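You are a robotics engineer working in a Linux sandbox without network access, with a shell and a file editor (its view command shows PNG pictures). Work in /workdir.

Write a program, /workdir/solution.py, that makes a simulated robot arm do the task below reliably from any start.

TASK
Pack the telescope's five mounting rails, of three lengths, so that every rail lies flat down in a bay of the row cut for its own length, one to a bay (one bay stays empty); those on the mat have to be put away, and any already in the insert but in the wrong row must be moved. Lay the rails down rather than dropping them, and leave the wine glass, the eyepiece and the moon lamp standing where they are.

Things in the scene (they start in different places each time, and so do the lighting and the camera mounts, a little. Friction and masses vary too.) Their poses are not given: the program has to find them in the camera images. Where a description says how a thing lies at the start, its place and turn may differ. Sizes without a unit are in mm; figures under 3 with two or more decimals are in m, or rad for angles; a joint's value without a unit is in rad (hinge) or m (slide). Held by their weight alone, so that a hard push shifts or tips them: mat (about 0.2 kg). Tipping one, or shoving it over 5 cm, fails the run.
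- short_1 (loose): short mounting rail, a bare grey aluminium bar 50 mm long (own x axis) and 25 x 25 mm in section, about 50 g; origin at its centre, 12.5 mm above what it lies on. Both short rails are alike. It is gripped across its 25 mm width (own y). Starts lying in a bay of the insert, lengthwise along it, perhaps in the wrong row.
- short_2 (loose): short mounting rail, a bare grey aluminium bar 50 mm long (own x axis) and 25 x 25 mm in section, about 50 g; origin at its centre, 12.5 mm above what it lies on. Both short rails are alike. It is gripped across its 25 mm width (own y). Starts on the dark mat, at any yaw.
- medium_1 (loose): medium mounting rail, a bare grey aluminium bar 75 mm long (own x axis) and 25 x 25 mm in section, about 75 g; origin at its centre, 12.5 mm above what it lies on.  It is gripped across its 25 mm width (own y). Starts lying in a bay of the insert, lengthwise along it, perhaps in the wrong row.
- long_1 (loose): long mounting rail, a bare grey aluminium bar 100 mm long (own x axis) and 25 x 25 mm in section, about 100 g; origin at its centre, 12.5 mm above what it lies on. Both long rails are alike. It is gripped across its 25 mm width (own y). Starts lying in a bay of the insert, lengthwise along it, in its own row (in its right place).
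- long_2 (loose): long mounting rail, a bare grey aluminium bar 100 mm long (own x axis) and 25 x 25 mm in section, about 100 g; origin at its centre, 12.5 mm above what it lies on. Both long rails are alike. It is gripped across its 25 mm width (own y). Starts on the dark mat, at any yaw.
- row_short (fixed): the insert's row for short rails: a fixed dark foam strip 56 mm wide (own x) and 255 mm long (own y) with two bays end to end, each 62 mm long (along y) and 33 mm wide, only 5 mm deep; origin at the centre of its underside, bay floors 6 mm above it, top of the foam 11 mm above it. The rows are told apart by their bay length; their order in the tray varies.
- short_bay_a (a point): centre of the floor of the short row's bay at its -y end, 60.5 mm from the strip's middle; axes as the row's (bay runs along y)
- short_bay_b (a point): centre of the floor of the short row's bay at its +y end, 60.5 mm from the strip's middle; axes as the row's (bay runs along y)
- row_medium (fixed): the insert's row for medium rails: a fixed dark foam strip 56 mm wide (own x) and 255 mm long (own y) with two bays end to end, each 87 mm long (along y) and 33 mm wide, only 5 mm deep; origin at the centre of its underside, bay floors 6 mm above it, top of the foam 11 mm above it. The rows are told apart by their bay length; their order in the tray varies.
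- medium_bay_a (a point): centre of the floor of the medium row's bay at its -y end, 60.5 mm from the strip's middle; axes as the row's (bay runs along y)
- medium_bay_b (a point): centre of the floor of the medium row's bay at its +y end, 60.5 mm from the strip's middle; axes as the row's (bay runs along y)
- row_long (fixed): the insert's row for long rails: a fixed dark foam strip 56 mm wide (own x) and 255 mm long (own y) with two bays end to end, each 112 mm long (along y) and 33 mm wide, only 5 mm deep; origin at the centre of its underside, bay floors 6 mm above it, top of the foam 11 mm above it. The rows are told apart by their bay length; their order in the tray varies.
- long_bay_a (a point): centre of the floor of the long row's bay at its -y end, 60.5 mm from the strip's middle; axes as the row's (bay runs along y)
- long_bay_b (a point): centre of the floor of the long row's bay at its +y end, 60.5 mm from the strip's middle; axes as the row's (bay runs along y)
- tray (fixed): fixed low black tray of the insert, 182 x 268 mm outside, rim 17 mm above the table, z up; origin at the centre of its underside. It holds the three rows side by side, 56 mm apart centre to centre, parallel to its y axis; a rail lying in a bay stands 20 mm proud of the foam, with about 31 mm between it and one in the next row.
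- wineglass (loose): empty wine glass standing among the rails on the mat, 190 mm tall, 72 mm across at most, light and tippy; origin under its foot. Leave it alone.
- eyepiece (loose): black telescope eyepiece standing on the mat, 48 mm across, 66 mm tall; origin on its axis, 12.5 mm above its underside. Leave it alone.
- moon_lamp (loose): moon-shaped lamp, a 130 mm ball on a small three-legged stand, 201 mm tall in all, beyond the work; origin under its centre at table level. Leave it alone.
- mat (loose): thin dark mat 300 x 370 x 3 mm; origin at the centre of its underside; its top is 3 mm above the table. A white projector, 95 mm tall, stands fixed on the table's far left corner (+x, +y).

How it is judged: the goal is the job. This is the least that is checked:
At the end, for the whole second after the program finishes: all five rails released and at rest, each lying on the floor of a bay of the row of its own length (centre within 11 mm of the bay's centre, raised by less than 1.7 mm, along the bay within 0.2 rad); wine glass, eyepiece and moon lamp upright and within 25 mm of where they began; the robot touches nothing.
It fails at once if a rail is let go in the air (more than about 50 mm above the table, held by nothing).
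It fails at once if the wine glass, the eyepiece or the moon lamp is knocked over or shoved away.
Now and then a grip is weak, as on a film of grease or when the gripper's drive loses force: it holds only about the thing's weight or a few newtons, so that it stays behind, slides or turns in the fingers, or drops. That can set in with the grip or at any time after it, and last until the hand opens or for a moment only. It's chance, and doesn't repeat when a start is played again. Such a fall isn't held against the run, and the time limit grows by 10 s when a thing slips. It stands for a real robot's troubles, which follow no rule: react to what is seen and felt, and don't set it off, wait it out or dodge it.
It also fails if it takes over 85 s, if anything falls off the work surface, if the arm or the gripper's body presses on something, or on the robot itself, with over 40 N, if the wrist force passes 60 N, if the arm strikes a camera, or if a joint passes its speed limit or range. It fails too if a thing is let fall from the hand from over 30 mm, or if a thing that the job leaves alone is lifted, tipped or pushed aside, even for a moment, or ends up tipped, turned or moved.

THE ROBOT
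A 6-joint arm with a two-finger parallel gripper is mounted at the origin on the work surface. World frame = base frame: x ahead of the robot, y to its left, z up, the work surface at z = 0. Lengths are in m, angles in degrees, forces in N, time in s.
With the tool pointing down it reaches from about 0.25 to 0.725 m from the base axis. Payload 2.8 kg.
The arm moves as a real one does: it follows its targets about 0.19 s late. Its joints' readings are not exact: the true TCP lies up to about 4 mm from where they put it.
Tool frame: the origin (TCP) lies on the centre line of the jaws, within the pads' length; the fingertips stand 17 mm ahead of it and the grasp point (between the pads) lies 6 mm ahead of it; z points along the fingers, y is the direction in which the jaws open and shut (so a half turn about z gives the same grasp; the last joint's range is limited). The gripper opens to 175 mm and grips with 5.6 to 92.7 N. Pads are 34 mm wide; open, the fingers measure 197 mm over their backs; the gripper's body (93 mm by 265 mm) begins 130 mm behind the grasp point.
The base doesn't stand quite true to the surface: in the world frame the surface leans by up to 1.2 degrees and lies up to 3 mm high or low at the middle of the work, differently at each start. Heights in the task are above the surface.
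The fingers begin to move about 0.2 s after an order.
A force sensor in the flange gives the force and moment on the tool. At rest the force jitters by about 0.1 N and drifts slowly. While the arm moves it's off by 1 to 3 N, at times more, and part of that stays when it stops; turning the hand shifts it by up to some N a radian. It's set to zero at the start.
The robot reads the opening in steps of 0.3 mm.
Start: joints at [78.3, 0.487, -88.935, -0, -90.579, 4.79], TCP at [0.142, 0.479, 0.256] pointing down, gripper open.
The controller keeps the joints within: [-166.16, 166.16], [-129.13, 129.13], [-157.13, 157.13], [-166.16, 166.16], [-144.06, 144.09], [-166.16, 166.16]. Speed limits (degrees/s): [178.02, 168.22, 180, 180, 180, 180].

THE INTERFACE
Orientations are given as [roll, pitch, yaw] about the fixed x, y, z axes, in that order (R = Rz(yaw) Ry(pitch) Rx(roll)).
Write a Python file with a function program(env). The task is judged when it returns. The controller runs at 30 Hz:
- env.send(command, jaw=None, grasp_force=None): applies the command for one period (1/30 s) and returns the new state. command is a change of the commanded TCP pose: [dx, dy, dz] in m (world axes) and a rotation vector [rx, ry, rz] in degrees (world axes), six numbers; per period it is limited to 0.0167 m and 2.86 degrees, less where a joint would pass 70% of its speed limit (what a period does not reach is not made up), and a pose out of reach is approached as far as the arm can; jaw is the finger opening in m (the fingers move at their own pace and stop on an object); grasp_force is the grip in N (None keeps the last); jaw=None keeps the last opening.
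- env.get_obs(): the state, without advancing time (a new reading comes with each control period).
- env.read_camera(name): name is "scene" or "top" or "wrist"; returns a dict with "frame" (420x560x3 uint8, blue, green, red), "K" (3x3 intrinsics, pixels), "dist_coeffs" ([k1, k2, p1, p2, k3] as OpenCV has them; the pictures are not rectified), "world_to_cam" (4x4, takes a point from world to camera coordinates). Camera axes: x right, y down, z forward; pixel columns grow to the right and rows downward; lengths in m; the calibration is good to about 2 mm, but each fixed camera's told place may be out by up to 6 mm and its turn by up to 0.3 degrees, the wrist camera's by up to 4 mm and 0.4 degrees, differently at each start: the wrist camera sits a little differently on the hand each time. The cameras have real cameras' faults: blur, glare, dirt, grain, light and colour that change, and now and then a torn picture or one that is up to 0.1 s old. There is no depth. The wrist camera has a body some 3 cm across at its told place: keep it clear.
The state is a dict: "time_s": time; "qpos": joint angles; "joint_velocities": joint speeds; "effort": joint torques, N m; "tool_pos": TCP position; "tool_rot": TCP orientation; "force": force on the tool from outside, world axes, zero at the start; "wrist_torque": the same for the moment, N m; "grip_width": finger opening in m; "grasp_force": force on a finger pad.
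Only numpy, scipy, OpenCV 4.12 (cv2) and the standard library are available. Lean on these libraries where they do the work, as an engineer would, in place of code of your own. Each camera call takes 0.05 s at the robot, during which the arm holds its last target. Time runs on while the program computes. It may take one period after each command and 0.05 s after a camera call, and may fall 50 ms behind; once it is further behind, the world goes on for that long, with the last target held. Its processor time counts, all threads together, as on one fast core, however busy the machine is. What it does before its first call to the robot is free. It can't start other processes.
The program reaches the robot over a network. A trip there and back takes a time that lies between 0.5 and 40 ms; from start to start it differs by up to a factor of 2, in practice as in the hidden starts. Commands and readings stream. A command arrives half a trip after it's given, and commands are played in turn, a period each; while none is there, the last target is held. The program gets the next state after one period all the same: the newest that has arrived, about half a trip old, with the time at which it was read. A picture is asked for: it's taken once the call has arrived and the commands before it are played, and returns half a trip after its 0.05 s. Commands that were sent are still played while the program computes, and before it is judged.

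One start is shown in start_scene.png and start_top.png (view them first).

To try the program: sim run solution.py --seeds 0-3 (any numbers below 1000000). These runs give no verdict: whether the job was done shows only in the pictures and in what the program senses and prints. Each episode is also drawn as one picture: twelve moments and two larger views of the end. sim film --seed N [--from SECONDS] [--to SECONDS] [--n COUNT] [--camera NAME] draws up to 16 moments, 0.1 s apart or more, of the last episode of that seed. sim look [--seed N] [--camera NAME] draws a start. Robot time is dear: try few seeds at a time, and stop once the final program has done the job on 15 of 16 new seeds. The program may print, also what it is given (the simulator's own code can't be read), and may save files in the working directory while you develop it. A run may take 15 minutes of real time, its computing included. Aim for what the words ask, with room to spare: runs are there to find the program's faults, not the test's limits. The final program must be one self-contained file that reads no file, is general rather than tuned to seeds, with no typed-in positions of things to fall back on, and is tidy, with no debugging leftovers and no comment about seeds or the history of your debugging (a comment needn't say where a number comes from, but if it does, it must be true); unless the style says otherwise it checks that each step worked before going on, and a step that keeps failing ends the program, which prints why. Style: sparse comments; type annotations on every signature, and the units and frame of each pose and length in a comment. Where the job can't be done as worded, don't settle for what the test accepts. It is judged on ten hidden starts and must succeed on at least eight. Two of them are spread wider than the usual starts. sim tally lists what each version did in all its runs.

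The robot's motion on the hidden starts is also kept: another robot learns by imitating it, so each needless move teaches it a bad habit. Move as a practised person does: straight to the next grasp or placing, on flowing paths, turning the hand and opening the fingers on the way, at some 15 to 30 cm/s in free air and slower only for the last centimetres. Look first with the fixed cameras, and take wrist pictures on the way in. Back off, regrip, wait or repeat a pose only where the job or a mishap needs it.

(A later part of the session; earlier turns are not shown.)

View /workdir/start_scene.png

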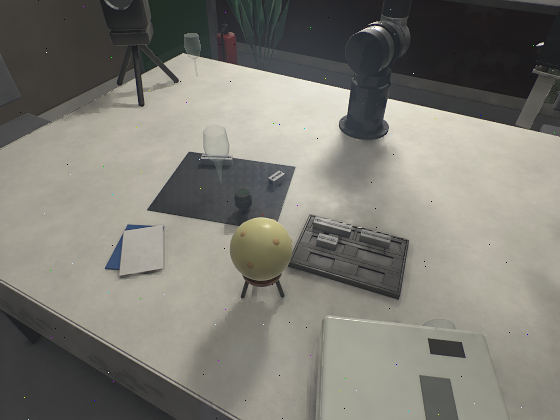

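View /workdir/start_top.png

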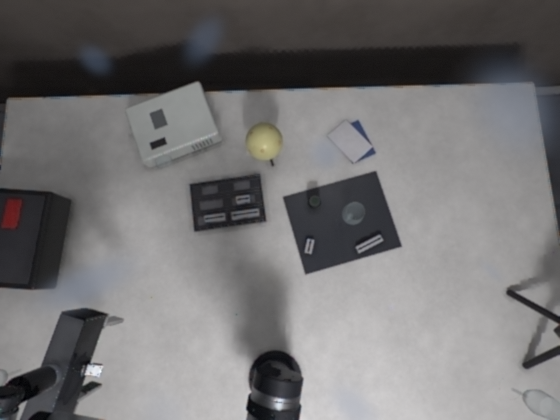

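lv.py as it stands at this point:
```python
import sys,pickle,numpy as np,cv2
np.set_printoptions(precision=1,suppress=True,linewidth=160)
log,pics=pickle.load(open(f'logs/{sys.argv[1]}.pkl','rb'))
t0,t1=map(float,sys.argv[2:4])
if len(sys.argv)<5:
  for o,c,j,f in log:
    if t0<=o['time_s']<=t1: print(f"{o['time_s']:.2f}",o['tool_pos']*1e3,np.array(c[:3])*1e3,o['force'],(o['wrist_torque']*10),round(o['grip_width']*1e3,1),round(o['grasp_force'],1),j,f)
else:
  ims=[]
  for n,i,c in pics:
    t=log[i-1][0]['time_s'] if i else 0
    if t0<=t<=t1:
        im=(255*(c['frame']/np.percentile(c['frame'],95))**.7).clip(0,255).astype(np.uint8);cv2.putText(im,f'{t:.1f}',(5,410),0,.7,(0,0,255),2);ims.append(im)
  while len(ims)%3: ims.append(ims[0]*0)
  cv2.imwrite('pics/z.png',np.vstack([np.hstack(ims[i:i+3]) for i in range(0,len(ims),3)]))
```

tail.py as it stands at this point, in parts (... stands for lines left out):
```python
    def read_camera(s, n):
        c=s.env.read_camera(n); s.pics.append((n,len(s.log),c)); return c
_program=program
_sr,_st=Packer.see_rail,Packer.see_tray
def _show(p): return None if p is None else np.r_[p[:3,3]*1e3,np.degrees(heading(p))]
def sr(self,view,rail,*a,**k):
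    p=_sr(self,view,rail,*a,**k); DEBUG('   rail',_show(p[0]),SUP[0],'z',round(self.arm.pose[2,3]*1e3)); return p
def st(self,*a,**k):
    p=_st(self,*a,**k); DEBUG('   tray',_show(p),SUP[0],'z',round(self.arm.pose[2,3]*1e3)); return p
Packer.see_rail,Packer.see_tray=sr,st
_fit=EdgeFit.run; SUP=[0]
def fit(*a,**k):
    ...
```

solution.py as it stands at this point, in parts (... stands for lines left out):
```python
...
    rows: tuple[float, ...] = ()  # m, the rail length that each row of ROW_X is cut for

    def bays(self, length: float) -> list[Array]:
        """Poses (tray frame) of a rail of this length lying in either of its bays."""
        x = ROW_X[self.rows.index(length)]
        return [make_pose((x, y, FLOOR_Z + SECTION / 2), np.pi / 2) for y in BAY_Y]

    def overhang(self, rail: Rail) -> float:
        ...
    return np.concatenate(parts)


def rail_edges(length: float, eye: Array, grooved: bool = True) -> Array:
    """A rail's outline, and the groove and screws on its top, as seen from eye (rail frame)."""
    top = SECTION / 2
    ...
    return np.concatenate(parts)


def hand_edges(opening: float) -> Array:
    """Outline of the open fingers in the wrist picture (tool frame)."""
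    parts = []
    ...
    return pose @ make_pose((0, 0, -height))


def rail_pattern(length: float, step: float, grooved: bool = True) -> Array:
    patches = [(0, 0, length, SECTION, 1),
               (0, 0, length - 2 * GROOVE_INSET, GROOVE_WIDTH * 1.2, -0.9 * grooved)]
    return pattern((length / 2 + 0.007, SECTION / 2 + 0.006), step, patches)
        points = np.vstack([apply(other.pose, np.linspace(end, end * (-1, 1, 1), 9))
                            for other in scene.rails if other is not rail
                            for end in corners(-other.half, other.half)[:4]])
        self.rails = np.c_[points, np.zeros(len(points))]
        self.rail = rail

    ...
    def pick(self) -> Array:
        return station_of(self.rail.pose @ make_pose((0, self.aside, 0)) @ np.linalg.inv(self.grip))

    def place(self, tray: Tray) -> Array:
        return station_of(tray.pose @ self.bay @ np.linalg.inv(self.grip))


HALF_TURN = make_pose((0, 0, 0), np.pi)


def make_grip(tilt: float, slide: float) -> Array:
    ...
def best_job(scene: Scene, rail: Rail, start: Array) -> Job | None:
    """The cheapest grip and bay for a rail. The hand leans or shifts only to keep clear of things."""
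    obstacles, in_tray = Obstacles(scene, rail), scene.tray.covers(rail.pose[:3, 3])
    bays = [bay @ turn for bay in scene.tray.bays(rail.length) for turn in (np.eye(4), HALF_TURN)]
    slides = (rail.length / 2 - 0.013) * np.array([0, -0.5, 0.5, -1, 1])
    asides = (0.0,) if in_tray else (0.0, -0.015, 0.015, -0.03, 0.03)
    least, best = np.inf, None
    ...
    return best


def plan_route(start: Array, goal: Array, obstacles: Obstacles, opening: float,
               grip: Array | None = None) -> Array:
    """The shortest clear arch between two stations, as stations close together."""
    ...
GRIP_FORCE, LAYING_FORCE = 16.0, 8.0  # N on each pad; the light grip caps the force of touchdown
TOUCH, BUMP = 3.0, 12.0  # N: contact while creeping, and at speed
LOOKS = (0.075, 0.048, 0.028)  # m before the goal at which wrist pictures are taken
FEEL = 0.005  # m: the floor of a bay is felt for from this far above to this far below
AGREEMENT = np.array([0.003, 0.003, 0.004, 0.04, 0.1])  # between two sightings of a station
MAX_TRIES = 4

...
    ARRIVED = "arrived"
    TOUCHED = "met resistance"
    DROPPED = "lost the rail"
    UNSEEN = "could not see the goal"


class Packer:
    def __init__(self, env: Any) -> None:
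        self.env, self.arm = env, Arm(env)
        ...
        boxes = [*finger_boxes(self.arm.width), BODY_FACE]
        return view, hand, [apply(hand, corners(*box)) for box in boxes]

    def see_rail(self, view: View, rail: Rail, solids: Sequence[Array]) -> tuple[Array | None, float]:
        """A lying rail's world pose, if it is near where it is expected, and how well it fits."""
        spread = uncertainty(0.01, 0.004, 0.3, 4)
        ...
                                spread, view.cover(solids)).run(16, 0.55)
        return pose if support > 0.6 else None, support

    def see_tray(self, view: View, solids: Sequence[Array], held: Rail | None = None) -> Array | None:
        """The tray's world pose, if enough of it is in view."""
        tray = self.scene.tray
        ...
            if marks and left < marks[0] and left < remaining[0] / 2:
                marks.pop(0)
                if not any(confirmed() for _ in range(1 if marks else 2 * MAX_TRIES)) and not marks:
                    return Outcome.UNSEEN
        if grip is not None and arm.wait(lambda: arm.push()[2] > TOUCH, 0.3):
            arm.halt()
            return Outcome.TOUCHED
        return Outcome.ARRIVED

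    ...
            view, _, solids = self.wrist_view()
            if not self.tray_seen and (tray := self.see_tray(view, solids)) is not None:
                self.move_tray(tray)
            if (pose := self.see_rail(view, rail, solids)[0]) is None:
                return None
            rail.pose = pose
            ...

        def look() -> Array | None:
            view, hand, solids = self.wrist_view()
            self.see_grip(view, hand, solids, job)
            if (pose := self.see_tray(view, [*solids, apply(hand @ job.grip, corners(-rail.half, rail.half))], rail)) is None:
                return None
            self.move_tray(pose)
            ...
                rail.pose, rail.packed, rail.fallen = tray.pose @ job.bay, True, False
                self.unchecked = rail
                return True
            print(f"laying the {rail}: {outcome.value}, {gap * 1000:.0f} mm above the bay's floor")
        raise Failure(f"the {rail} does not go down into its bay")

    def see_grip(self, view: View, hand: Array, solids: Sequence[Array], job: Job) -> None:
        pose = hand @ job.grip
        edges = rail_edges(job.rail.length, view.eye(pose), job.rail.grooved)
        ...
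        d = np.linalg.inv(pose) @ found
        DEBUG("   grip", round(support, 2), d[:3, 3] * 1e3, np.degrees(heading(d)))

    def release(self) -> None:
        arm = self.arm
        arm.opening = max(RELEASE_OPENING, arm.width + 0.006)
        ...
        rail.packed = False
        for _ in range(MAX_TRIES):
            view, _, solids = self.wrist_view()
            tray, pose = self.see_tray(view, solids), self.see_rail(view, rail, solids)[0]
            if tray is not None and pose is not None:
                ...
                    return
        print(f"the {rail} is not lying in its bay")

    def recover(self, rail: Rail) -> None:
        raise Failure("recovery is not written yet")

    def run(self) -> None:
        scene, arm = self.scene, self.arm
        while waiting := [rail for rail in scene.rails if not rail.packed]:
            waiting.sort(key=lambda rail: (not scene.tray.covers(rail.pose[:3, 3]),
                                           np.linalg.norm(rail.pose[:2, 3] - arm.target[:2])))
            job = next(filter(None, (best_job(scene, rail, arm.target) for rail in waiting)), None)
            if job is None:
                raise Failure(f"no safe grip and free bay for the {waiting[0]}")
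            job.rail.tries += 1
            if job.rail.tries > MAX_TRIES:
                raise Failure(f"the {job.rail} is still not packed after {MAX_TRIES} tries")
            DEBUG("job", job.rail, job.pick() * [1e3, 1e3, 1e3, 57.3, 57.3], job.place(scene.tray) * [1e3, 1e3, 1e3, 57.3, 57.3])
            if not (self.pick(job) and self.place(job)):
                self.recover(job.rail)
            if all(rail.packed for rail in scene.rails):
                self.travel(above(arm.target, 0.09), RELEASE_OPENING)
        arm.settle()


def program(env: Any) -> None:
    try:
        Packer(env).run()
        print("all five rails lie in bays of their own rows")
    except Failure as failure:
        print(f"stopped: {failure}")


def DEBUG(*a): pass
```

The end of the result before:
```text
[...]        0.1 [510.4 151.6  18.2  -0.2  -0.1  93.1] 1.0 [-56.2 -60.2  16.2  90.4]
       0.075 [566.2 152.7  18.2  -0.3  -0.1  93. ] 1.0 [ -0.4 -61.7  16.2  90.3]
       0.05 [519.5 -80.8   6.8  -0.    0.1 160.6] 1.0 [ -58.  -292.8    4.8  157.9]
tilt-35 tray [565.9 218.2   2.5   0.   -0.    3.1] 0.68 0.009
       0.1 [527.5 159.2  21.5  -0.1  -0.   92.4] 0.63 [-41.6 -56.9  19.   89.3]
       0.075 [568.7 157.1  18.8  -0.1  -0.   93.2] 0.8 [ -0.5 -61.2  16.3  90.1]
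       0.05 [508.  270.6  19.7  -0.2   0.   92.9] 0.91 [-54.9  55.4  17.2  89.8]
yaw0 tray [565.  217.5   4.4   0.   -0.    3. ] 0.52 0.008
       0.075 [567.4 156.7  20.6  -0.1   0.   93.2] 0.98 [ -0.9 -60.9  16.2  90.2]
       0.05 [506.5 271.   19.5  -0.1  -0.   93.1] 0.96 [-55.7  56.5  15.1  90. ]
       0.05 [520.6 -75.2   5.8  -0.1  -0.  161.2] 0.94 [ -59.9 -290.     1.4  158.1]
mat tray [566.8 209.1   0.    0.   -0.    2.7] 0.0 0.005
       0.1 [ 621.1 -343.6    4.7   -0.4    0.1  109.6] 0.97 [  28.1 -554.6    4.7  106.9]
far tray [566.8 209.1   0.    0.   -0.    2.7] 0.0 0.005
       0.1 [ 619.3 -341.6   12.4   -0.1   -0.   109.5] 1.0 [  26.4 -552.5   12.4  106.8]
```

```bash
cd /workdir; python3 - <<'E'
s=open('/workdir/solution.py').read()
a=s.index('def rail_edges');b=s.index('def hand_edges')
s=s[:a]+'''def rail_edges(length: float, eye: Array, outside: int, grooved: bool) -> Array:
    """A rail as seen from eye (rail frame): the groove and screws on its top, if grooved, and its
    outline against a darker (-1) or brighter (1) ground; 0 leaves the outline out."""
    top, parts = SECTION / 2, []
    if outside:
        parts.append(rectangle_edges((0, 0), (length / 2, top), outside, 0.003,
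                                     lambda p, n: -top if (eye - p) @ n > 0 else top))
    for sign in (1, -1) if grooved else ():
        run, y = length / 2 - SCREW_INSET - SCREW_RADIUS, sign * GROOVE_WIDTH / 2
        parts.append(edge((-run, y, top), (run, y, top), (0, sign, 0), 0.0025))
        x = sign * (length / 2 - GROOVE_INSET)
        parts.append(edge((x, -0.0015, top), (x, 0.0015, top), (sign, 0, 0), 0.0007))
        for turn in np.radians([55, 75, 105, 125, -55, -75, -105, -125]):
            out = np.array([np.cos(turn), np.sin(turn), 0])
            point = (sign * (length / 2 - SCREW_INSET), 0, top) + SCREW_RADIUS * out
            parts.append(np.array([[point, (-out[1], out[0], 0), out]]))
    return np.concatenate(parts)


'''+s[b:]
s=s.replace('''def rail_pattern(length: float, step: float, grooved: bool = True) -> Array:
    patches = [(0, 0, length, SECTION, 1),''','''def rail_pattern(length: float, step: float, outside: int = -1, grooved: bool = True) -> Array:
    patches = [(0, 0, length, SECTION, -outside),''')
a=s.index('    def see_rail');b=s.index('    def see_tray')
s=s[:a]+s[b:]
s=s.replace('''class Packer:''','''def see_rail(view: View, rail: Rail, hidden: Array) -> tuple[Array | None, float]:
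    """A lying rail's world pose, if it is near where it is expected, and how well it fits."""
    spread = uncertainty(0.01, 0.004, 0.3, 4)
    if rail.fallen:  # it may lie aslant on something
        spread[[2, 4]] = 0.010, 0.15
    start = make_pose(rail.pose[:3, 3], *heading(rail.pose))
    for outside, enough in ((-1, 0.75), (0, 0.85)) if rail.grooved else ((-1, 0.75), (1, 0.75)):
        pose = start
        for _ in range(2 if rail.fallen else 1):
            edges = rail_edges(rail.length, view.eye(pose), outside, rail.grooved)
            pose, support = EdgeFit(view, pose, edges, spread, hidden).run(14, 0.55)
        if support > enough:
            return pose, support
    return None, 0.0


def see_grip(view: View, hand: Array, hidden: Array, job: Job) -> None:
    """Bring job.grip up to date if the rail has slid or turned in the fingers."""
    pivot = make_pose((np.linalg.inv(job.grip)[0, 3], 0, TIP_LIFT / 2))
    spread = [0.008, 0.002, 0.004, *np.radians([0.2, 5, 0.5])]
    for turn in np.radians([0, 15, -15, 30, -30, 50, -50]):
        pose = hand @ job.grip @ pivot @ make_pose((0, 0, 0), 0, turn) @ np.linalg.inv(pivot)
        edges = rail_edges(job.rail.length, view.eye(pose), -1, job.rail.grooved)
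        pose, support = EdgeFit(view, pose, edges, spread, hidden).run(12, 0.3)
        change = np.linalg.inv(hand @ job.grip) @ pose
        (x, _, z), pitch = change[:3, 3], heading(change)[1]
        DEBUG("   grip", round(support, 2), change[:3, 3] * 1e3, np.degrees(heading(change)))
        if support > 0.75:
            if abs(x) > 0.003 or abs(z) > 0.004 or abs(pitch) > 0.12:
                print(f"the {job.rail} has moved in the fingers")
                job.grip = job.grip @ make_pose((x, 0, z), 0, pitch * (abs(pitch) > 0.12))
            return


def find_fallen(view: View, hidden: Array, rail: Rail, scene: Scene) -> bool:
    """Look for a rail around its last known place, on any ground and either way up."""
    step, level = 0.002, scene.tray.pose[2, 3] + FOAM_Z + SECTION
    plane = make_pose((*rail.pose[:2, 3], level))

    def is_known(pose: Array) -> bool:
        changes = [(other, np.linalg.inv(other.pose) @ pose) for other in scene.rails if other is not rail]
        return any((np.abs(change[:3, 3]) < other.half + 0.005).all() and abs(change[0, 0]) > 0.95
                   for other, change in changes)

    for outside, grooved in ((-1, True), (0, True), (-1, False), (1, False)):
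        template = blur(rail_pattern(rail.length, step, outside, grooved), 0.7)
        tried, found = [], []
        for score, match in search(view, view.grey, plane, (0.2, 0.2), step, template,
                                   np.radians(np.arange(0, 180, 6)), 4):
            match = match @ make_pose((0, 0, -SECTION / 2))
            if score < 0.35 or len(tried) == 5:
                break
            if is_known(match) or any(np.linalg.norm(match[:2, 3] - xy) < 0.015 for xy in tried):
                continue
            tried.append(match[:2, 3])
            for rise in (0, 0.02):  # it may lie on another rail
                guess = make_pose(view.eye(np.eye(4)) - match[:3, 3])
                guess[:3, 3] *= rise / guess[2, 3]
                pose, support = see_rail(view, Rail(rail.length, guess @ match, False, True, grooved), hidden)
                if pose is not None and not is_known(pose) and -0.04 < pose[2, 3] - level < 0.025:
                    found.append((support + score, pose))
        if found:
            rail.pose, rail.fallen, rail.grooved = max(found, key=lambda f: f[0])[1], True, grooved
            return True
    return False


class Packer:''')
s=s.replace("self.see_rail(view, rail, solids)[0]","see_rail(view, rail, view.cover(solids))[0]")
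s=s.replace("            self.see_grip(view, hand, solids, job)\n","            see_grip(view, hand, view.cover(solids, 2), job)\n")
a=s.index('    def see_grip');b=s.index('    def release')
s=s[:a]+s[b:]
s=s.replace('''    def recover(self, rail: Rail) -> None:
        raise Failure("recovery is not written yet")
''','''    def recover(self, rail: Rail) -> None:
        """Find a rail that is not where it should be: from here, or else from higher up."""
        arm, scene = self.arm, self.scene
        arm.opening = PICK_OPENING
        arm.wait(lambda: False, 0.4)  # for the rail to come to rest
        rail.pose[:2, 3] = arm.pose[:2, 3]
        for height in (None, 0.13, 0.26, 0.34):
            if height:
                lookout = self.lookout(rail, height)
                if lookout is None:
                    continue
                self.travel(lookout, PICK_OPENING, rail)
                arm.settle()
            view, _, solids = self.wrist_view()
            if find_fallen(view, view.cover(solids), rail, scene):
                break
        else:
            raise Failure(f"cannot find the {rail} again")
        DEBUG("found", rail.pose[:3, 3] * 1e3, np.degrees(heading(rail.pose)), rail.grooved)

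        hidden = view.cover([*solids, rail.outline()])
        for other in scene.rails:  # it may have struck one
            if other is not rail and (pose := see_rail(view, other, hidden)[0]) is not None:
                shifted = np.linalg.norm(pose[:2, 3] - other.pose[:2, 3]) > 0.005
                other.pose = pose
                other.packed = other.packed and not (shifted and scene.tray.overhang(other) > 0.001)

    def lookout(self, rail: Rail, height: float) -> Array | None:
        """The nearest free station at this height (m) that has the rail's place in clear view."""
        stations = np.array([
            station_of(make_pose((*rail.pose[:2, 3], height), self.arm.target[3] + turn)
                       @ make_pose((-0.02 - 0.15 * height, 0, 0)))
            for turn in np.radians(np.arange(0, 360, 45))])
        costs = travel_cost(self.arm.target, stations) + Obstacles(self.scene, rail).cost(stations, PICK_OPENING)
        return stations[costs.argmin()] if np.isfinite(costs.min()) else None
''')
s=s.replace('''    def place(self, tray: Tray) -> Array:
        return station_of(tray.pose @ self.bay @ np.linalg.inv(self.grip))
''','''    def place(self, tray: Tray) -> Array:
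        """Where the rail meets its bay's floor; higher, if the fingertips could meet the foam."""
        hand = self.bay @ np.linalg.inv(self.grip)
        tips = apply(hand, [(-PAD_HALF, 0, TIP_Z), (PAD_HALF, 0, TIP_Z)])[:, 2].min()
        return station_of(tray.pose @ make_pose((0, 0, max(FOAM_Z + FEEL + 0.002 - tips, 0))) @ hand)
''')
s=s.replace("FEEL = 0.005  # m: the floor of a bay is felt for from this far above to this far below\n","")
s=s.replace("TILTS =","FEEL = 0.005  # m: the floor of a bay is felt for from this far above to this far below\nTILTS =")
s=s.replace('''    UNSEEN = "could not see the goal"
''','''    UNSEEN = "could not see the goal"
    MOVED = "the goal is not where it was"
''')
s=s.replace('''                    return Outcome.UNSEEN
''','''                    return Outcome.UNSEEN
                if errors and travel_cost(0, errors[-1]) > 0.03:
                    return Outcome.MOVED
''')
s=s.replace('''            print(f"laying the {rail}: {outcome.value}, {gap * 1000:.0f} mm above the bay's floor")
''','''            print(f"laying the {rail}: {outcome.value}, {gap * 1000:.0f} mm above the bay's floor")
            job.bay = best_bay(self.scene, job, arm.target)
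''')
s=s.replace('''def plan_route''','''def best_bay(scene: Scene, job: Job, start: Array) -> Array:
    """The cheapest bay (tray frame) for a rail that is in the hand."""
    bays = scene.tray.bays(job.rail.length)
    places = np.array([Job(job.rail, job.grip, bay).place(scene.tray) for bay in bays])
    costs = travel_cost(start, places) + Obstacles(scene, job.rail).cost(places, RELEASE_OPENING, job.grip)
    if not np.isfinite(costs.min()):
        raise Failure(f"the {job.rail} cannot be laid down the way it is held")
    return bays[costs.argmin()]


def plan_route''')
s=s.replace('''"""Poses (tray frame) of a rail of this length lying in either of its bays."""''','''"""Poses (tray frame) of a rail of this length in either of its bays, either way round."""''')
s=s.replace("FLOOR_Z + SECTION / 2), np.pi / 2) for y in BAY_Y]","FLOOR_Z + SECTION / 2), yaw)\n                for y in BAY_Y for yaw in (np.pi / 2, -np.pi / 2)]")
s=s.replace("    bays = [bay @ turn for bay in scene.tray.bays(rail.length) for turn in (np.eye(4), HALF_TURN)]\n","    bays = scene.tray.bays(rail.length)\n")
s=s.replace('''        self.rails = np.c_[points''','''        if rail is not None and rail.fallen:
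            rim = rectangle_edges((0, 0), TRAY_SIZE / 2 - RIM_WIDTH / 2, 1, 0.008, lambda p, n: RIM_Z)
            points = np.vstack([points, apply(scene.tray.pose, rim[:, 0])])
        self.rails = np.c_[points''')
open('/workdir/solution.py','w').write(s)
t=open('tail.py').read()
t=t.replace("_sr,_st=Packer.see_rail,","_sr,_st=see_rail,").replace("def sr(self,view,rail,*a,**k):\n    p=_sr(self,view,rail,*a,**k); DEBUG('   rail',_show(p[0]),SUP[0],'z',round(self.arm.pose[2,3]*1e3))","def sr(view,rail,*a,**k):\n    p=_sr(view,rail,*a,**k); DEBUG('   rail',_show(p[0]),SUP[0])").replace("Packer.see_rail,Packer.see_tray=sr,st","see_rail,Packer.see_tray=sr,st")
open('tail.py','w').write(t)
E
cat solution.py tail.py > dbg.py; sim run dbg.py --seeds 0-2
```

```text
seed 0: ran (32.35 s, 0.31 s of it while the program computed)
  peaks (forces smoothed over 0.04 s; joint_speed as a share of its limit): {'wrist_N': 15.36, 'joint_speed': 0.35}
  printed:
    log 3a123
    0.0 job 50 mm rail [515.   88.3  36.5  72.7  -0. ] [568.7  72.6  36.5  72.7  -0. ]
    2.9    tray [582.3 132.1   3.3 -16.8  -0. ] 0.33 z 128
    2.9    rail None 0.0
    3.1    rail [507.7  87.4  24.4  73.5  -0.1] 0.94
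    3.4    rail [507.8  87.1  24.5  73.7  -0.1] 0.91
    5.5    grip 0.96 [ 0.2 -0.3 -0.1] [-0.  -2.1]
    5.5    tray [581.5 129.4   8.5 -16.7  -0. ] 0.48 z 129
    5.7    grip 0.8 [ 0.3 -0.3  0.9] [-0.1 -1.8]
    5.7    tray [578.3 130.3   6.1 -16.4   0. ] 0.54 z 111
    6.0    grip 0.8 [ 0.2 -0.3  0.6] [-0.1 -1.9]
    6.0    tray [578.2 129.9   4.9 -16.3   0. ] 0.55 z 89
    7.1 touch Outcome.TOUCHED 0.7 [0.3 0.4]
    7.4 job 75 mm rail [648.8 174.9  44.6  72.7  12. ] [541.5 203.6  44.6  73.7  12. ]
    7.9    tray [578.1 129.    6.2 -16.5   0. ] 0.49 z 68
    7.9    rail [561.8  72.   23.5  73.7  -0.1] 0.97
    7.9 check -3.3 [  0.6 -59.3  17.3]
    8.6    rail [648.4 175.2  26.6  73.3  -0.1] 0.93
    8.9    rail [648.5 174.8  24.1  73.5  -0.1] 0.94
    9.1    rail [648.5 174.2  23.5  73.5  -0.2] 0.92
    11.3    grip 0.99 [ 1.  -0.2  2.2] [ 0.1 -0.8]
    11.3    tray [579.4 136.8  11.  -16.2  -0. ] 0.38 z 132
    11.5    grip 0.94 [ 1.5 -0.2  3.1] [ 0.2 -1.1]
    11.5    tray [580.7 139.5   9.4 -16.2   0. ] 0.43 z 120
    11.8    grip 0.97 [ 1.2 -0.3  2.5] [ 0.1 -1.3]
    11.8    tray [581.  139.5   8.9 -16.4   0. ] 0.53 z 95
    12.9 touch Outcome.TOUCHED 0.5 [-0.1  0.7]
    13.2 job 50 mm rail [ 432.  -169.1   45.5   -5.9  -12. ] [598.  197.6  48.6  73.6 -12. ]
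    13.7    tray [581.1 139.8   8.8 -16.4   0. ] 0.47 z 71
    13.7    rail [544.3 214.3  25.7  73.6  -0.1] 0.93
    13.7 check -3.7 [-56.3  61.1  16.8]
    15.7    rail None 0.0
    16.0    rail None 0.53
    16.2    rail [ 434.9 -177.4   18.9  174.1   -0. ] 0.99
    16.2    rail [ 434.7 -177.5   16.7  173.9    0. ] 1.0
    19.7    grip 1.0 [ 0.4  0.3 -4.2] [-0.1 -0.7]
    the 50 mm rail has moved in the fingers
    19.7    tray [579.6 134.4   7.5 -16.5   0. ] 0.56 z 123
    20.0    grip 1.0 [ 0.   0.3 -1.4] [-0.  -0.3]
    20.0    tray [580.1 135.5   7.1 -16.4   0. ] 0.59 z 114
    20.3    grip 1.0 [-0.2  0.3 -0.8] [-0.   0.6]
    20.3    tray [579.  131.6   7.  -16.4  -0. ] 0.64 z 96
    21.5 touch Outcome.TOUCHED -0.7 [0.5 0.4]
    21.8 job 100 mm rail [ 596.4 -233.6   43.6   27.1   12. ] [649.8 173.8  46.6  73.6  12. ]
    22.3    tray [579.1 131.1   6.5 -16.4   0. ] 0.6 z 76
    22.3    rail [ 596.9  190.6   25.3 -106.3    0.1] 0.99
    22.3 check -3.6 [ 0.4 62.1 18.8]
    24.1    rail None 0.0
    24.3    rail [ 604.5 -232.4   17.2   27.3   -0.2] 0.88
    24.6    rail [ 603.2 -231.8   15.    27.7   -0.3] 0.95
    27.8    grip 0.9 [ 0.3 -0.2  0.5] [-0.1 -0.9]
    27.8    tray [580.1 135.1   6.7 -16.3  -0. ] 0.56 z 123
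    28.1    grip 0.93 [ 0.7 -0.2  1.1] [-0.  -1.2]
    28.1    tray [581.7 138.4   7.  -16.2  -0. ] 0.53 z 111
    28.3    grip 0.96 [ 0.6 -0.2  1.2] [-0.1 -1. ]
    28.3    tray [581.8 138.7   6.7 -16.2  -0. ] 0.63 z 91
    29.3 touch Outcome.TOUCHED 4.6 [0.5 0.2]
    30.1    tray [581.9 139.    6.5 -16.2  -0. ] 0.73 z 76
    30.1    rail [652.8 180.5  25.4  73.5  -0.2] 0.93
    30.1 check -3.2 [56.5 59.6 18.9]
    all five rails lie in bays of their own rows
seed 1: ran (27.82 s, 0.17 s of it while the program computed)
  peaks (forces smoothed over 0.04 s; joint_speed as a share of its limit): {'wrist_N': 16.9, 'joint_speed': 0.28}
  printed:
    log fbe5c
    0.0 job 50 mm rail [438.8 361.5  36.5 104.3  -0. ] [388.4 333.7  36.5 105.3  -0. ]
    2.2    tray [461.4 290.3   1.   15.9  -0. ] 0.45 z 134
    2.2    rail None 0.0
    2.5    rail [441.5 351.5  22.3 105.2  -0. ] 0.91
    2.7    rail [441.9 351.5  22.8 105.5  -0. ] 1.0
    4.8    grip 1.0 [ 0.5 -0.   0.3] [ 0.  -1.7]
    4.8    tray [460.1 288.8  -0.4  15.9   0. ] 0.36 z 124
    5.0    grip 0.9 [ 0.4 -0.1  0.2] [ 0.  -1.7]
    5.0    tray [460.9 289.1  -2.6  15.7   0. ] 0.5 z 110
    5.3    grip 1.0 [ 0.8 -0.1  1.1] [ 0.  -2.1]
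    5.3    tray [460.5 288.8  -0.2  15.8  -0. ] 0.46 z 80
    6.0 touch Outcome.TOUCHED 8.9 [0.1 0.3]
    6.3 job 100 mm rail [628.6 -89.4  33.3  35.1   0. ] [444.  347.1  36.3 105.8  -0. ]
    6.8    tray [461.6 288.8  -3.4  15.7   0. ] 0.49 z 70
    6.8    rail [391.7 328.5  16.  106.4  -0. ] 1.0
    6.8 check -2.4 [-56.5  57.1  19.4]
    8.9    rail None 0.0
    9.1    rail [632.7 -95.8  13.4  35.5   0. ] 0.95
    9.4    rail [632.1 -96.2  11.7  35.4   0.1] 0.95
    13.0    grip 0.98 [-1.4  0.1 -2.7] [0.1 4.6]
    13.0    tray [459.1 287.4   2.6  16.    0. ] 0.59 z 115
    13.2    grip 1.0 [-1.4  0.1 -2.9] [0.1 4.6]
    13.2    tray [458.9 288.1   2.4  15.7   0. ] 0.63 z 104
    13.5    grip 0.93 [-0.3  0.  -0.4] [0.1 2.1]
    13.5    tray [458.9 288.3   2.6  15.8   0. ] 0.57 z 84
    14.5 touch Outcome.TOUCHED 3.1 [0.5 0.3]
    14.8 job 50 mm rail [ 533.5 -363.5   36.1   53.1   -0. ] [421.5 214.9  39.1 105.8   0. ]
    15.3    tray [458.9 288.2   2.6  15.7  -0. ] 0.58 z 66
    15.3    rail [443.4 345.9  19.6 105.8  -0.1] 0.95
    15.3 check -3.3 [ 0.7 59.7 17. ]
    18.1    rail None 0.0
    18.4    rail [ 540.3 -370.5   15.1   52.6   -0. ] 0.9
    18.6    rail [ 541.  -371.5   12.1   52.3   -0.1] 0.96
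    22.6    grip 0.78 [-1.  -0.   2.4] [-0.1  1.1]
    22.6    tray [461.7 279.3   8.9  15.8  -0. ] 0.5 z 115
    22.9    grip 0.76 [-1.1 -0.   1.6] [-0.1  0.1]
    22.9    tray [456.5 283.3   9.   16.1  -0. ] 0.4 z 106
    23.2    grip 0.88 [-1.2 -0.   0.4] [-0.1 -0.2]
    23.2    tray [460.2 280.3   2.4  15.7   0. ] 0.47 z 90
    23.2    grip 0.88 [-1.2 -0.   0.5] [-0.1 -0.2]
    23.2    tray [461.2 281.8   8.4  15.9  -0. ] 0.55 z 90
    24.7 touch Outcome.ARRIVED -4.5 [0. 0.]
    25.5    tray [460.9 282.2   8.5  15.8  -0. ] 0.55 z 63
    25.5    rail [424.4 206.8  20.3 105.6  -0. ] 0.94
    25.5 check -3.5 [-55.6 -62.7  11.9]
    all five rails lie in bays of their own rows
seed 2: ran (25.85 s, 0.47 s of it while the program computed)
  peaks (forces smoothed over 0.04 s; joint_speed as a share of its limit): {'wrist_N': 6.27, 'joint_speed': 0.53}
  printed:
    log ad5e8
    0.0 job 50 mm rail [512.  193.2  36.5  75.9  -0. ] [563.4 167.9  36.5  75.9  -0. ]
    2.7    tray None 0.25 z 133
    2.7    rail None 0.0
    3.0    tray [540.1 109.7   1.4 -13.8  -0. ] 0.62 z 107
    3.0    rail [501.6 191.2  21.3  76.3  -0.1] 0.94
    3.2    rail [501.7 190.8  21.   76.5  -0.1] 0.93
    5.2    grip 1.0 [ 0.7 -0.   1.9] [-0.  -2.6]
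    5.2    tray [538.7 117.4   5.2 -13.8  -0. ] 0.35 z 126
    5.5    grip 0.9 [ 0.5 -0.   1.6] [-0.  -2.5]
    5.5    tray [541.1 116.8   4.4 -13.8   0. ] 0.58 z 108
    5.8    grip 1.0 [ 1.  -0.   2.5] [-0.  -3.1]
    5.8    tray [541.2 116.6   4.  -13.7   0. ] 0.59 z 86
    6.8 touch Outcome.TOUCHED 3.0 [ 0.2 -0.1]
    7.0 job 100 mm rail [ 537.9 -161.9   37.5   68.    -0. ] [501.2 188.7  40.5  76.3  -0. ]
    7.5    tray [541.2 116.8   4.1 -13.8  -0. ] 0.61 z 68
    7.5    rail [556.  175.3  24.   76.2  -0.1] 0.86
    7.5 check -3.6 [ 0.4 60.4 19.9]
    8.9    rail [ 538.6 -169.5   12.    68.5   -0.1] 0.97
    9.1    rail [ 538.8 -169.     7.1   68.5   -0.1] 0.97
    9.4    rail [ 538.7 -169.2    6.8   68.6    0. ] 0.97
    12.3    grip 1.0 [-1.5  0.  -2. ] [-0.1  3.8]
    12.3    tray [540.7 115.7   3.1 -13.8   0. ] 0.38 z 112
    12.6    grip 1.0 [-1.4  0.  -1.4] [-0.1  3.7]
    12.6    tray [541.3 116.2   3.2 -13.7   0. ] 0.56 z 105
    12.9    grip 1.0 [1.3 0.1 4.4] [-0.  -1.6]
    the 100 mm rail has moved in the fingers
    12.9    tray [541.6 116.7   3.  -13.8   0. ] 0.55 z 84
    13.8 touch Outcome.TOUCHED 4.0 [ 0.3 -0.1]
    14.1 job 50 mm rail [ 620.2 -213.7   43.4  -29.   -38. ] [ 530.    69.6   46.4 -103.8  -38. ]
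    14.8    tray [541.2 116.7   4.1 -13.8  -0. ] 0.54 z 67
    14.8    rail [501.3 186.1  17.5  76.3  -0. ] 0.95
    14.8 check -3.3 [-55.3  57.9  13.3]
    17.1    rail None 0.0
    17.3    rail [ 631.5 -225.6   12.   151.    -0.1] 1.0
    17.6    rail [ 632.6 -226.4    9.   151.1   -0.1] 0.94
    20.7    grip 0.88 [0.2 0.1 0.3] [-0.1 -1.3]
    20.7    tray [542.8 107.5   3.7 -14.2  -0. ] 0.38 z 118
    21.0    grip 1.0 [0.4 0.1 1.1] [-0.1 -1.7]
    21.0    tray [541.3 109.9   7.1 -13.7   0. ] 0.81 z 108
    21.3    grip 0.98 [1.2 0.1 2.4] [-0.1 -2.7]
    21.3    tray [541.3 110.2   8.2 -13.7   0. ] 0.7 z 91
    22.8 touch Outcome.ARRIVED -4.5 [0. 0.]
    23.5    tray [541.3 110.6   7.9 -13.7   0. ] 0.74 z 69
    23.5    rail [527.   51.3  19.5  75.5  -0.1] 1.0
    23.5 check -3.6 [  0.1 -61.   11.6]
    all five rails lie in bays of their own rows
seed 0 drawn, picture: /workdir/pics/film_25_0.png
seed 1 drawn, picture: /workdir/pics/film_25_1.png
seed 2 drawn, picture: /workdir/pics/film_25_2.png
3 run
```

View /workdir/pics/film_25_2.png

```bash
cd /workdir; python3 lv.py ad5e8 22.2 23.3; python3 lv.py fbe5c 5.7 6.4;  python3 lv.py fbe5c 2 26 p
```

View /workdir/pics/z.png

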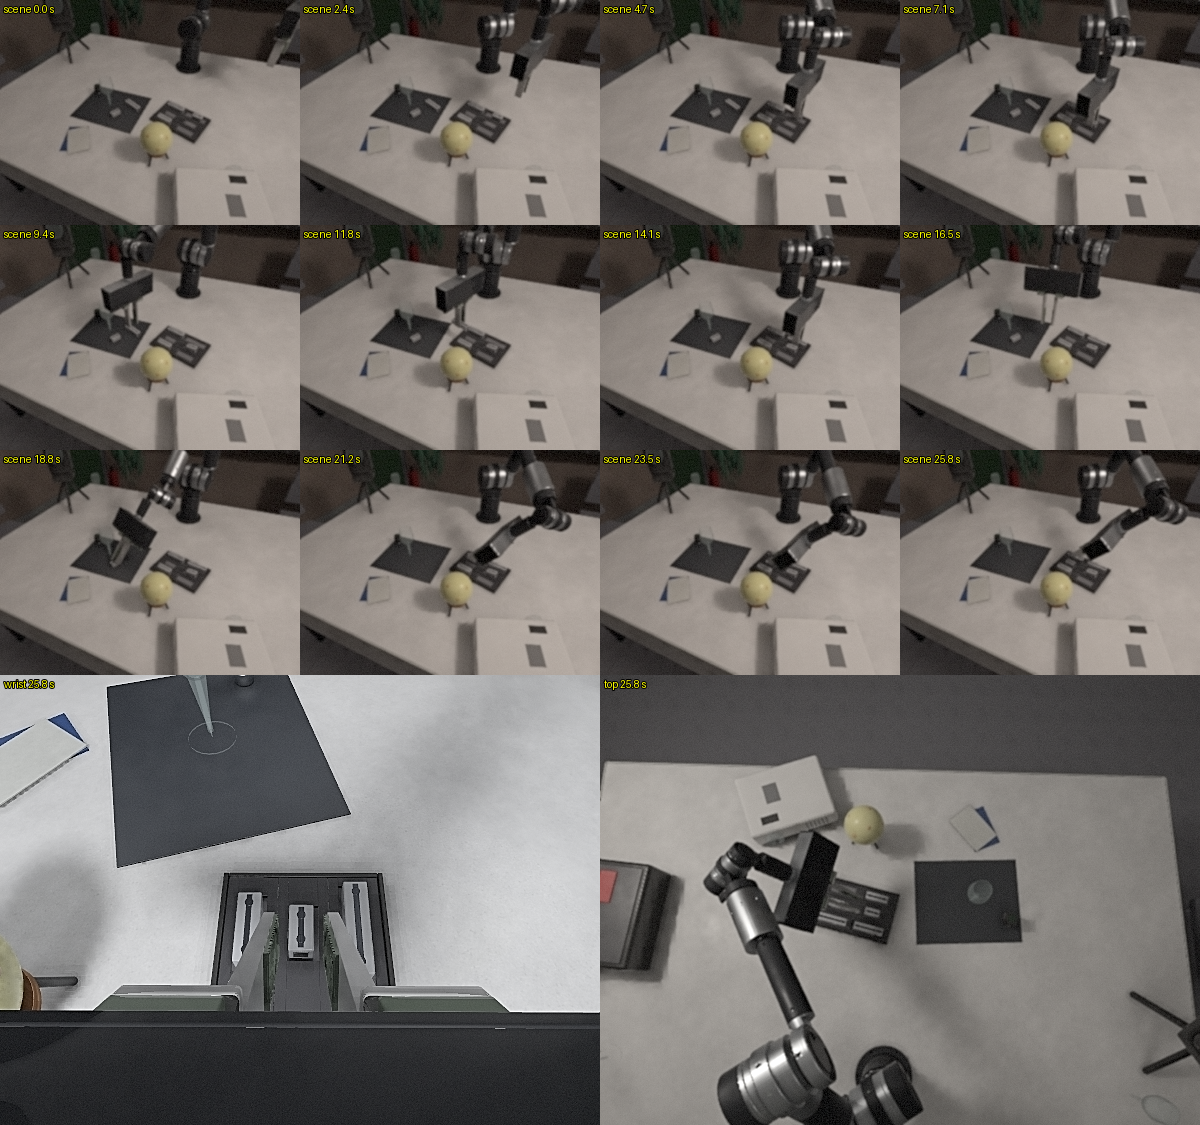

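```text
22.20 [529.8  63.   56. ] [-0.  -0.  -0.6] [-2.8  1.5 -0.4] [13.  -3.4  0.2] 24.8 8.0 0.0 8.0
22.23 [529.8  63.   55.4] [-0.  -0.  -0.6] [-2.4  1.2 -0.6] [13.  -3.3 -0.1] 24.8 8.0 0.0 8.0
22.27 [529.8  63.   54.8] [-0.   0.  -0.6] [-2.5  1.4 -0.6] [13.1 -3.4  0.2] 24.8 8.0 0.0 8.0
22.30 [529.8  63.   54.2] [-0.   0.  -0.6] [-2.1  1.6 -0.5] [12.8 -3.3  0.1] 24.8 8.0 0.0 8.0
22.33 [529.8  62.9  53.6] [-0.   0.  -0.6] [-2.2  1.3 -0.5] [13.  -3.5  0.1] 24.8 8.0 0.0 8.0
22.37 [529.8  62.9  52.9] [-0.   0.  -0.6] [-2.1  1.2 -0.5] [13.1 -3.4  0. ] 24.8 8.0 0.0 8.0
22.40 [529.8  62.9  52.3] [-0.   0.  -0.6] [-2.5  1.  -0.4] [13.  -3.3  0.1] 24.8 8.0 0.0 8.0
22.43 [529.8  62.9  51.7] [-0.   0.  -0.6] [-2.6  1.  -0.6] [13.1 -3.6 -0.1] 24.8 8.0 0.0 8.0
22.47 [529.8  62.9  51.1] [-0.   0.  -0.3] [-2.4  1.  -1.1] [13.  -3.3  0.1] 24.8 8.0 0.0 8.0
22.50 [529.8  62.9  50.5] [0. 0. 0.] [-2.9  0.9 -1. ] [13.1 -3.5  0.3] 24.8 8.0 0.0 8.0
22.53 [529.8  62.9  49.9] [0. 0. 0.] [-2.5  0.9 -1. ] [13.2 -3.5  0.2] 24.8 8.0 0.0 8.0
22.57 [529.8  62.9  49.4] [0. 0. 0.] [-2.4  1.  -1. ] [13.1 -3.5  0.3] 24.8 8.0 0.0 8.0
22.60 [529.7  62.9  48.9] [0. 0. 0.] [-2.6  0.7 -1.2] [13.  -3.4  0.1] 24.8 8.0 0.0 8.0
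22.63 [529.7  62.9  48.6] [0. 0. 0.] [-2.7  1.4 -0.8] [13.2 -3.5  0. ] 24.8 8.0 0.0 8.0
22.67 [529.7  62.8  48.3] [0. 0. 0.] [-2.6  1.4 -1. ] [13.1 -3.5  0.2] 24.8 8.0 0.0 8.0
22.70 [529.7  62.8  48.1] [0. 0. 0.] [-2.6  1.1 -0.5] [13.  -3.3  0.2] 24.8 8.0 0.0 8.0
22.73 [529.7  62.9  48. ] [0. 0. 0.] [-2.8  1.5 -0.5] [13.  -3.4  0.1] 24.8 8.0 0.0 8.0
22.77 [529.7  62.9  48. ] [0. 0. 0.] [-2.6  0.8 -0.6] [13.  -3.5  0.2] 24.8 8.0 0.0 8.0
22.80 [529.7  62.9  47.9] [0. 0. 0.] [-2.7  0.8 -0.7] [13.1 -3.5 -0. ] 24.8 8.0 0.032 8.0
22.83 [529.8  62.9  47.9] [0. 0. 0.] [-3.   1.4 -0.9] [13.  -3.5  0.1] 24.8 8.0 0.032 8.0
22.87 [529.8  62.9  47.9] [0. 0. 0.] [-2.3  1.2 -0.6] [13.  -3.5  0.2] 24.8 8.0 0.032 8.0
22.90 [529.8  62.9  47.9] [0. 0. 0.] [-2.7  1.2 -0.6] [13.  -3.4 -0.1] 24.8 8.0 0.032 8.0
22.93 [529.8  62.9  47.9] [0. 0. 0.] [-2.5  1.  -0.7] [13.  -3.4  0. ] 24.8 8.0 0.032 8.0
22.97 [529.8  62.9  47.9] [0. 0. 0.] [-2.5  1.1 -0.6] [13.1 -3.5  0. ] 24.8 8.0 0.032 8.0
23.00 [529.8  62.9  47.9] [0. 0. 0.] [-2.9  1.   0.4] [11.9 -3.1 -0. ] 25.8 0.0 0.032 8.0
23.03 [529.8  62.9  47.9] [0. 0. 0.] [-2.4  1.  -0.2] [11.8 -3.2  0.1] 28.9 0.0 0.032 8.0
23.07 [529.9  62.9  47.9] [0.  0.1 0.9] [-2.6  1.5 -0. ] [11.9 -3.   0. ] 30.5 0.0 0.032 8.0
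23.10 [529.9  62.8  47.9] [0.  0.1 0.9] [-2.4  1.5 -0.1] [12.  -3.1 -0.2] 31.2 0.0 0.032 8.0
23.13 [529.9  62.8  47.9] [0.1 0.3 1.6] [-2.8  1.3  0. ] [12.  -3.1  0. ] 31.5 0.0 0.032 8.0
23.17 [529.9  62.8  47.9] [0.1 0.4 1.9] [-2.4  0.9 -0. ] [12.  -3.1  0. ] 31.8 0.0 0.032 8.0
23.20 [529.9  62.8  47.9] [0.1 0.6 2.2] [-2.5  1.5  0.2] [12.  -3.1 -0.1] 31.8 0.0 0.032 8.0
23.23 [529.9  62.8  47.9] [0.2 0.8 2.6] [-2.4  1.4  0.1] [12.1 -3.2  0.2] 31.8 0.0 0.032 8.0
23.27 [529.9  62.8  47.9] [0.3 1.1 3. ] [-1.8  1.4 -0.5] [12.5 -3.7  0.3] 32.1 0.0 0.032 8.0
23.30 [529.5  62.6  48.2] [0.3 1.4 3.5] [-2.5  1.3 -1.3] [12.9 -3.4  0. ] 32.1 0.0 0.032 8.0
5.70 [390.3 332.4  55.7] [-0.  -0.  -1.1] [ 1.2  1.7 -0.9] [ 0.1 -0.2 -0.1] 25.1 8.0 0.0 8.0
5.73 [390.3 332.4  54.3] [-0.  -0.  -0.9] [ 1.1  2.4 -0.4] [ 0.2 -0.1 -0.3] 25.1 8.0 0.0 8.0
5.77 [390.2 332.3  53. ] [-0.  -0.  -0.9] [ 1.   2.1 -0.7] [ 0.1  0.1 -0.2] 25.1 8.0 0.0 8.0
5.80 [390.1 332.3  51.7] [-0.  -0.  -0.8] [ 1.5  1.8 -0.6] [-0.1 -0.  -0.2] 25.1 8.0 0.0 8.0
5.83 [390.1 332.3  50.5] [-0.  -0.  -0.8] [ 1.4  1.7 -0.5] [ 0.2  0.  -0.3] 25.1 8.0 0.0 8.0
5.87 [390.1 332.2  49.3] [-0.  -0.  -0.7] [ 1.8  1.9 -0.5] [ 0.1 -0.1 -0.1] 25.1 8.0 0.0 8.0
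5.90 [390.  332.2  48.2] [-0.  -0.  -0.7] [ 1.   2.2 -0.6] [ 0.3 -0.1 -0.3] 25.1 8.0 0.0 8.0
5.93 [390.  332.2  47.3] [-0.  -0.  -0.7] [ 1.4  1.9 -0.8] [ 0.2 -0.2 -0. ] 25.1 8.0 0.0 8.0
5.97 [390.1 332.2  46.5] [-0.  -0.  -0.6] [0.5 1.1 5.6] [-1.9  0.6 -0.1] 25.1 8.0 0.0 8.0
6.00 [390.2 332.2  45.8] [-0.1  0.2  5.1] [0.4 0.1 6. ] [-2.1  0.6 -0. ] 25.1 8.0 0.0 8.0
6.03 [390.4 332.3  45.2] [0. 0. 0.] [1.4 0.  6.2] [-2.5 -0.1 -0.2] 24.8 8.0 0.032 8.0
6.07 [390.4 332.2  44.8] [0. 0. 0.] [2.2 0.3 5.2] [-2.9 -1.7 -0.5] 25.1 8.0 0.032 8.0
6.10 [390.4 332.2  44.7] [0. 0. 0.] [1.7 0.8 5.7] [-2.3 -0.9 -0.1] 25.1 8.0 0.032 8.0
6.13 [390.4 332.2  44.7] [0. 0. 0.] [2.3 0.9 5.4] [-2.2 -1.  -0.2] 25.1 8.0 0.032 8.0
6.17 [390.4 332.2  44.7] [0. 0. 0.] [1.8 0.4 5.3] [-2.  -1.2 -0.2] 25.1 8.0 0.032 8.0
6.20 [390.4 332.2  44.7] [0. 0. 0.] [2.  0.9 5.7] [-2.2 -1.1 -0.3] 25.1 8.0 0.032 8.0
6.23 [390.4 332.2  44.7] [0. 0. 0.] [ 1.4  2.9 -0.3] [ 1.  -0.2 -0.1] 25.8 0.0 0.032 8.0
6.27 [390.4 332.3  44.7] [0. 0. 0.] [1.6 2.8 0.9] [ 0.9 -0.6 -0.3] 28.9 0.0 0.032 8.0
6.30 [390.3 332.3  44.6] [ 0.  -0.   0.9] [ 1.   1.6 -0.6] [-0.2  0.5 -0.1] 30.5 0.0 0.032 8.0
6.33 [390.3 332.3  44.7] [ 0.  -0.   0.9] [1.1 2.6 0.3] [ 0.3 -0.3 -0.2] 31.2 0.0 0.032 8.0
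6.37 [390.2 332.3  44.7] [ 0.  -0.   1.6] [ 1.2  1.9 -0. ] [ 0.5 -0.5 -0.1] 31.5 0.0 0.032 8.0
6.40 [389.9 332.   44.7] [ 0.  -0.   1.9] [1.3 2.2 0.2] [ 0.2 -0.4 -0.2] 31.8 0.0 0.032 8.0
```

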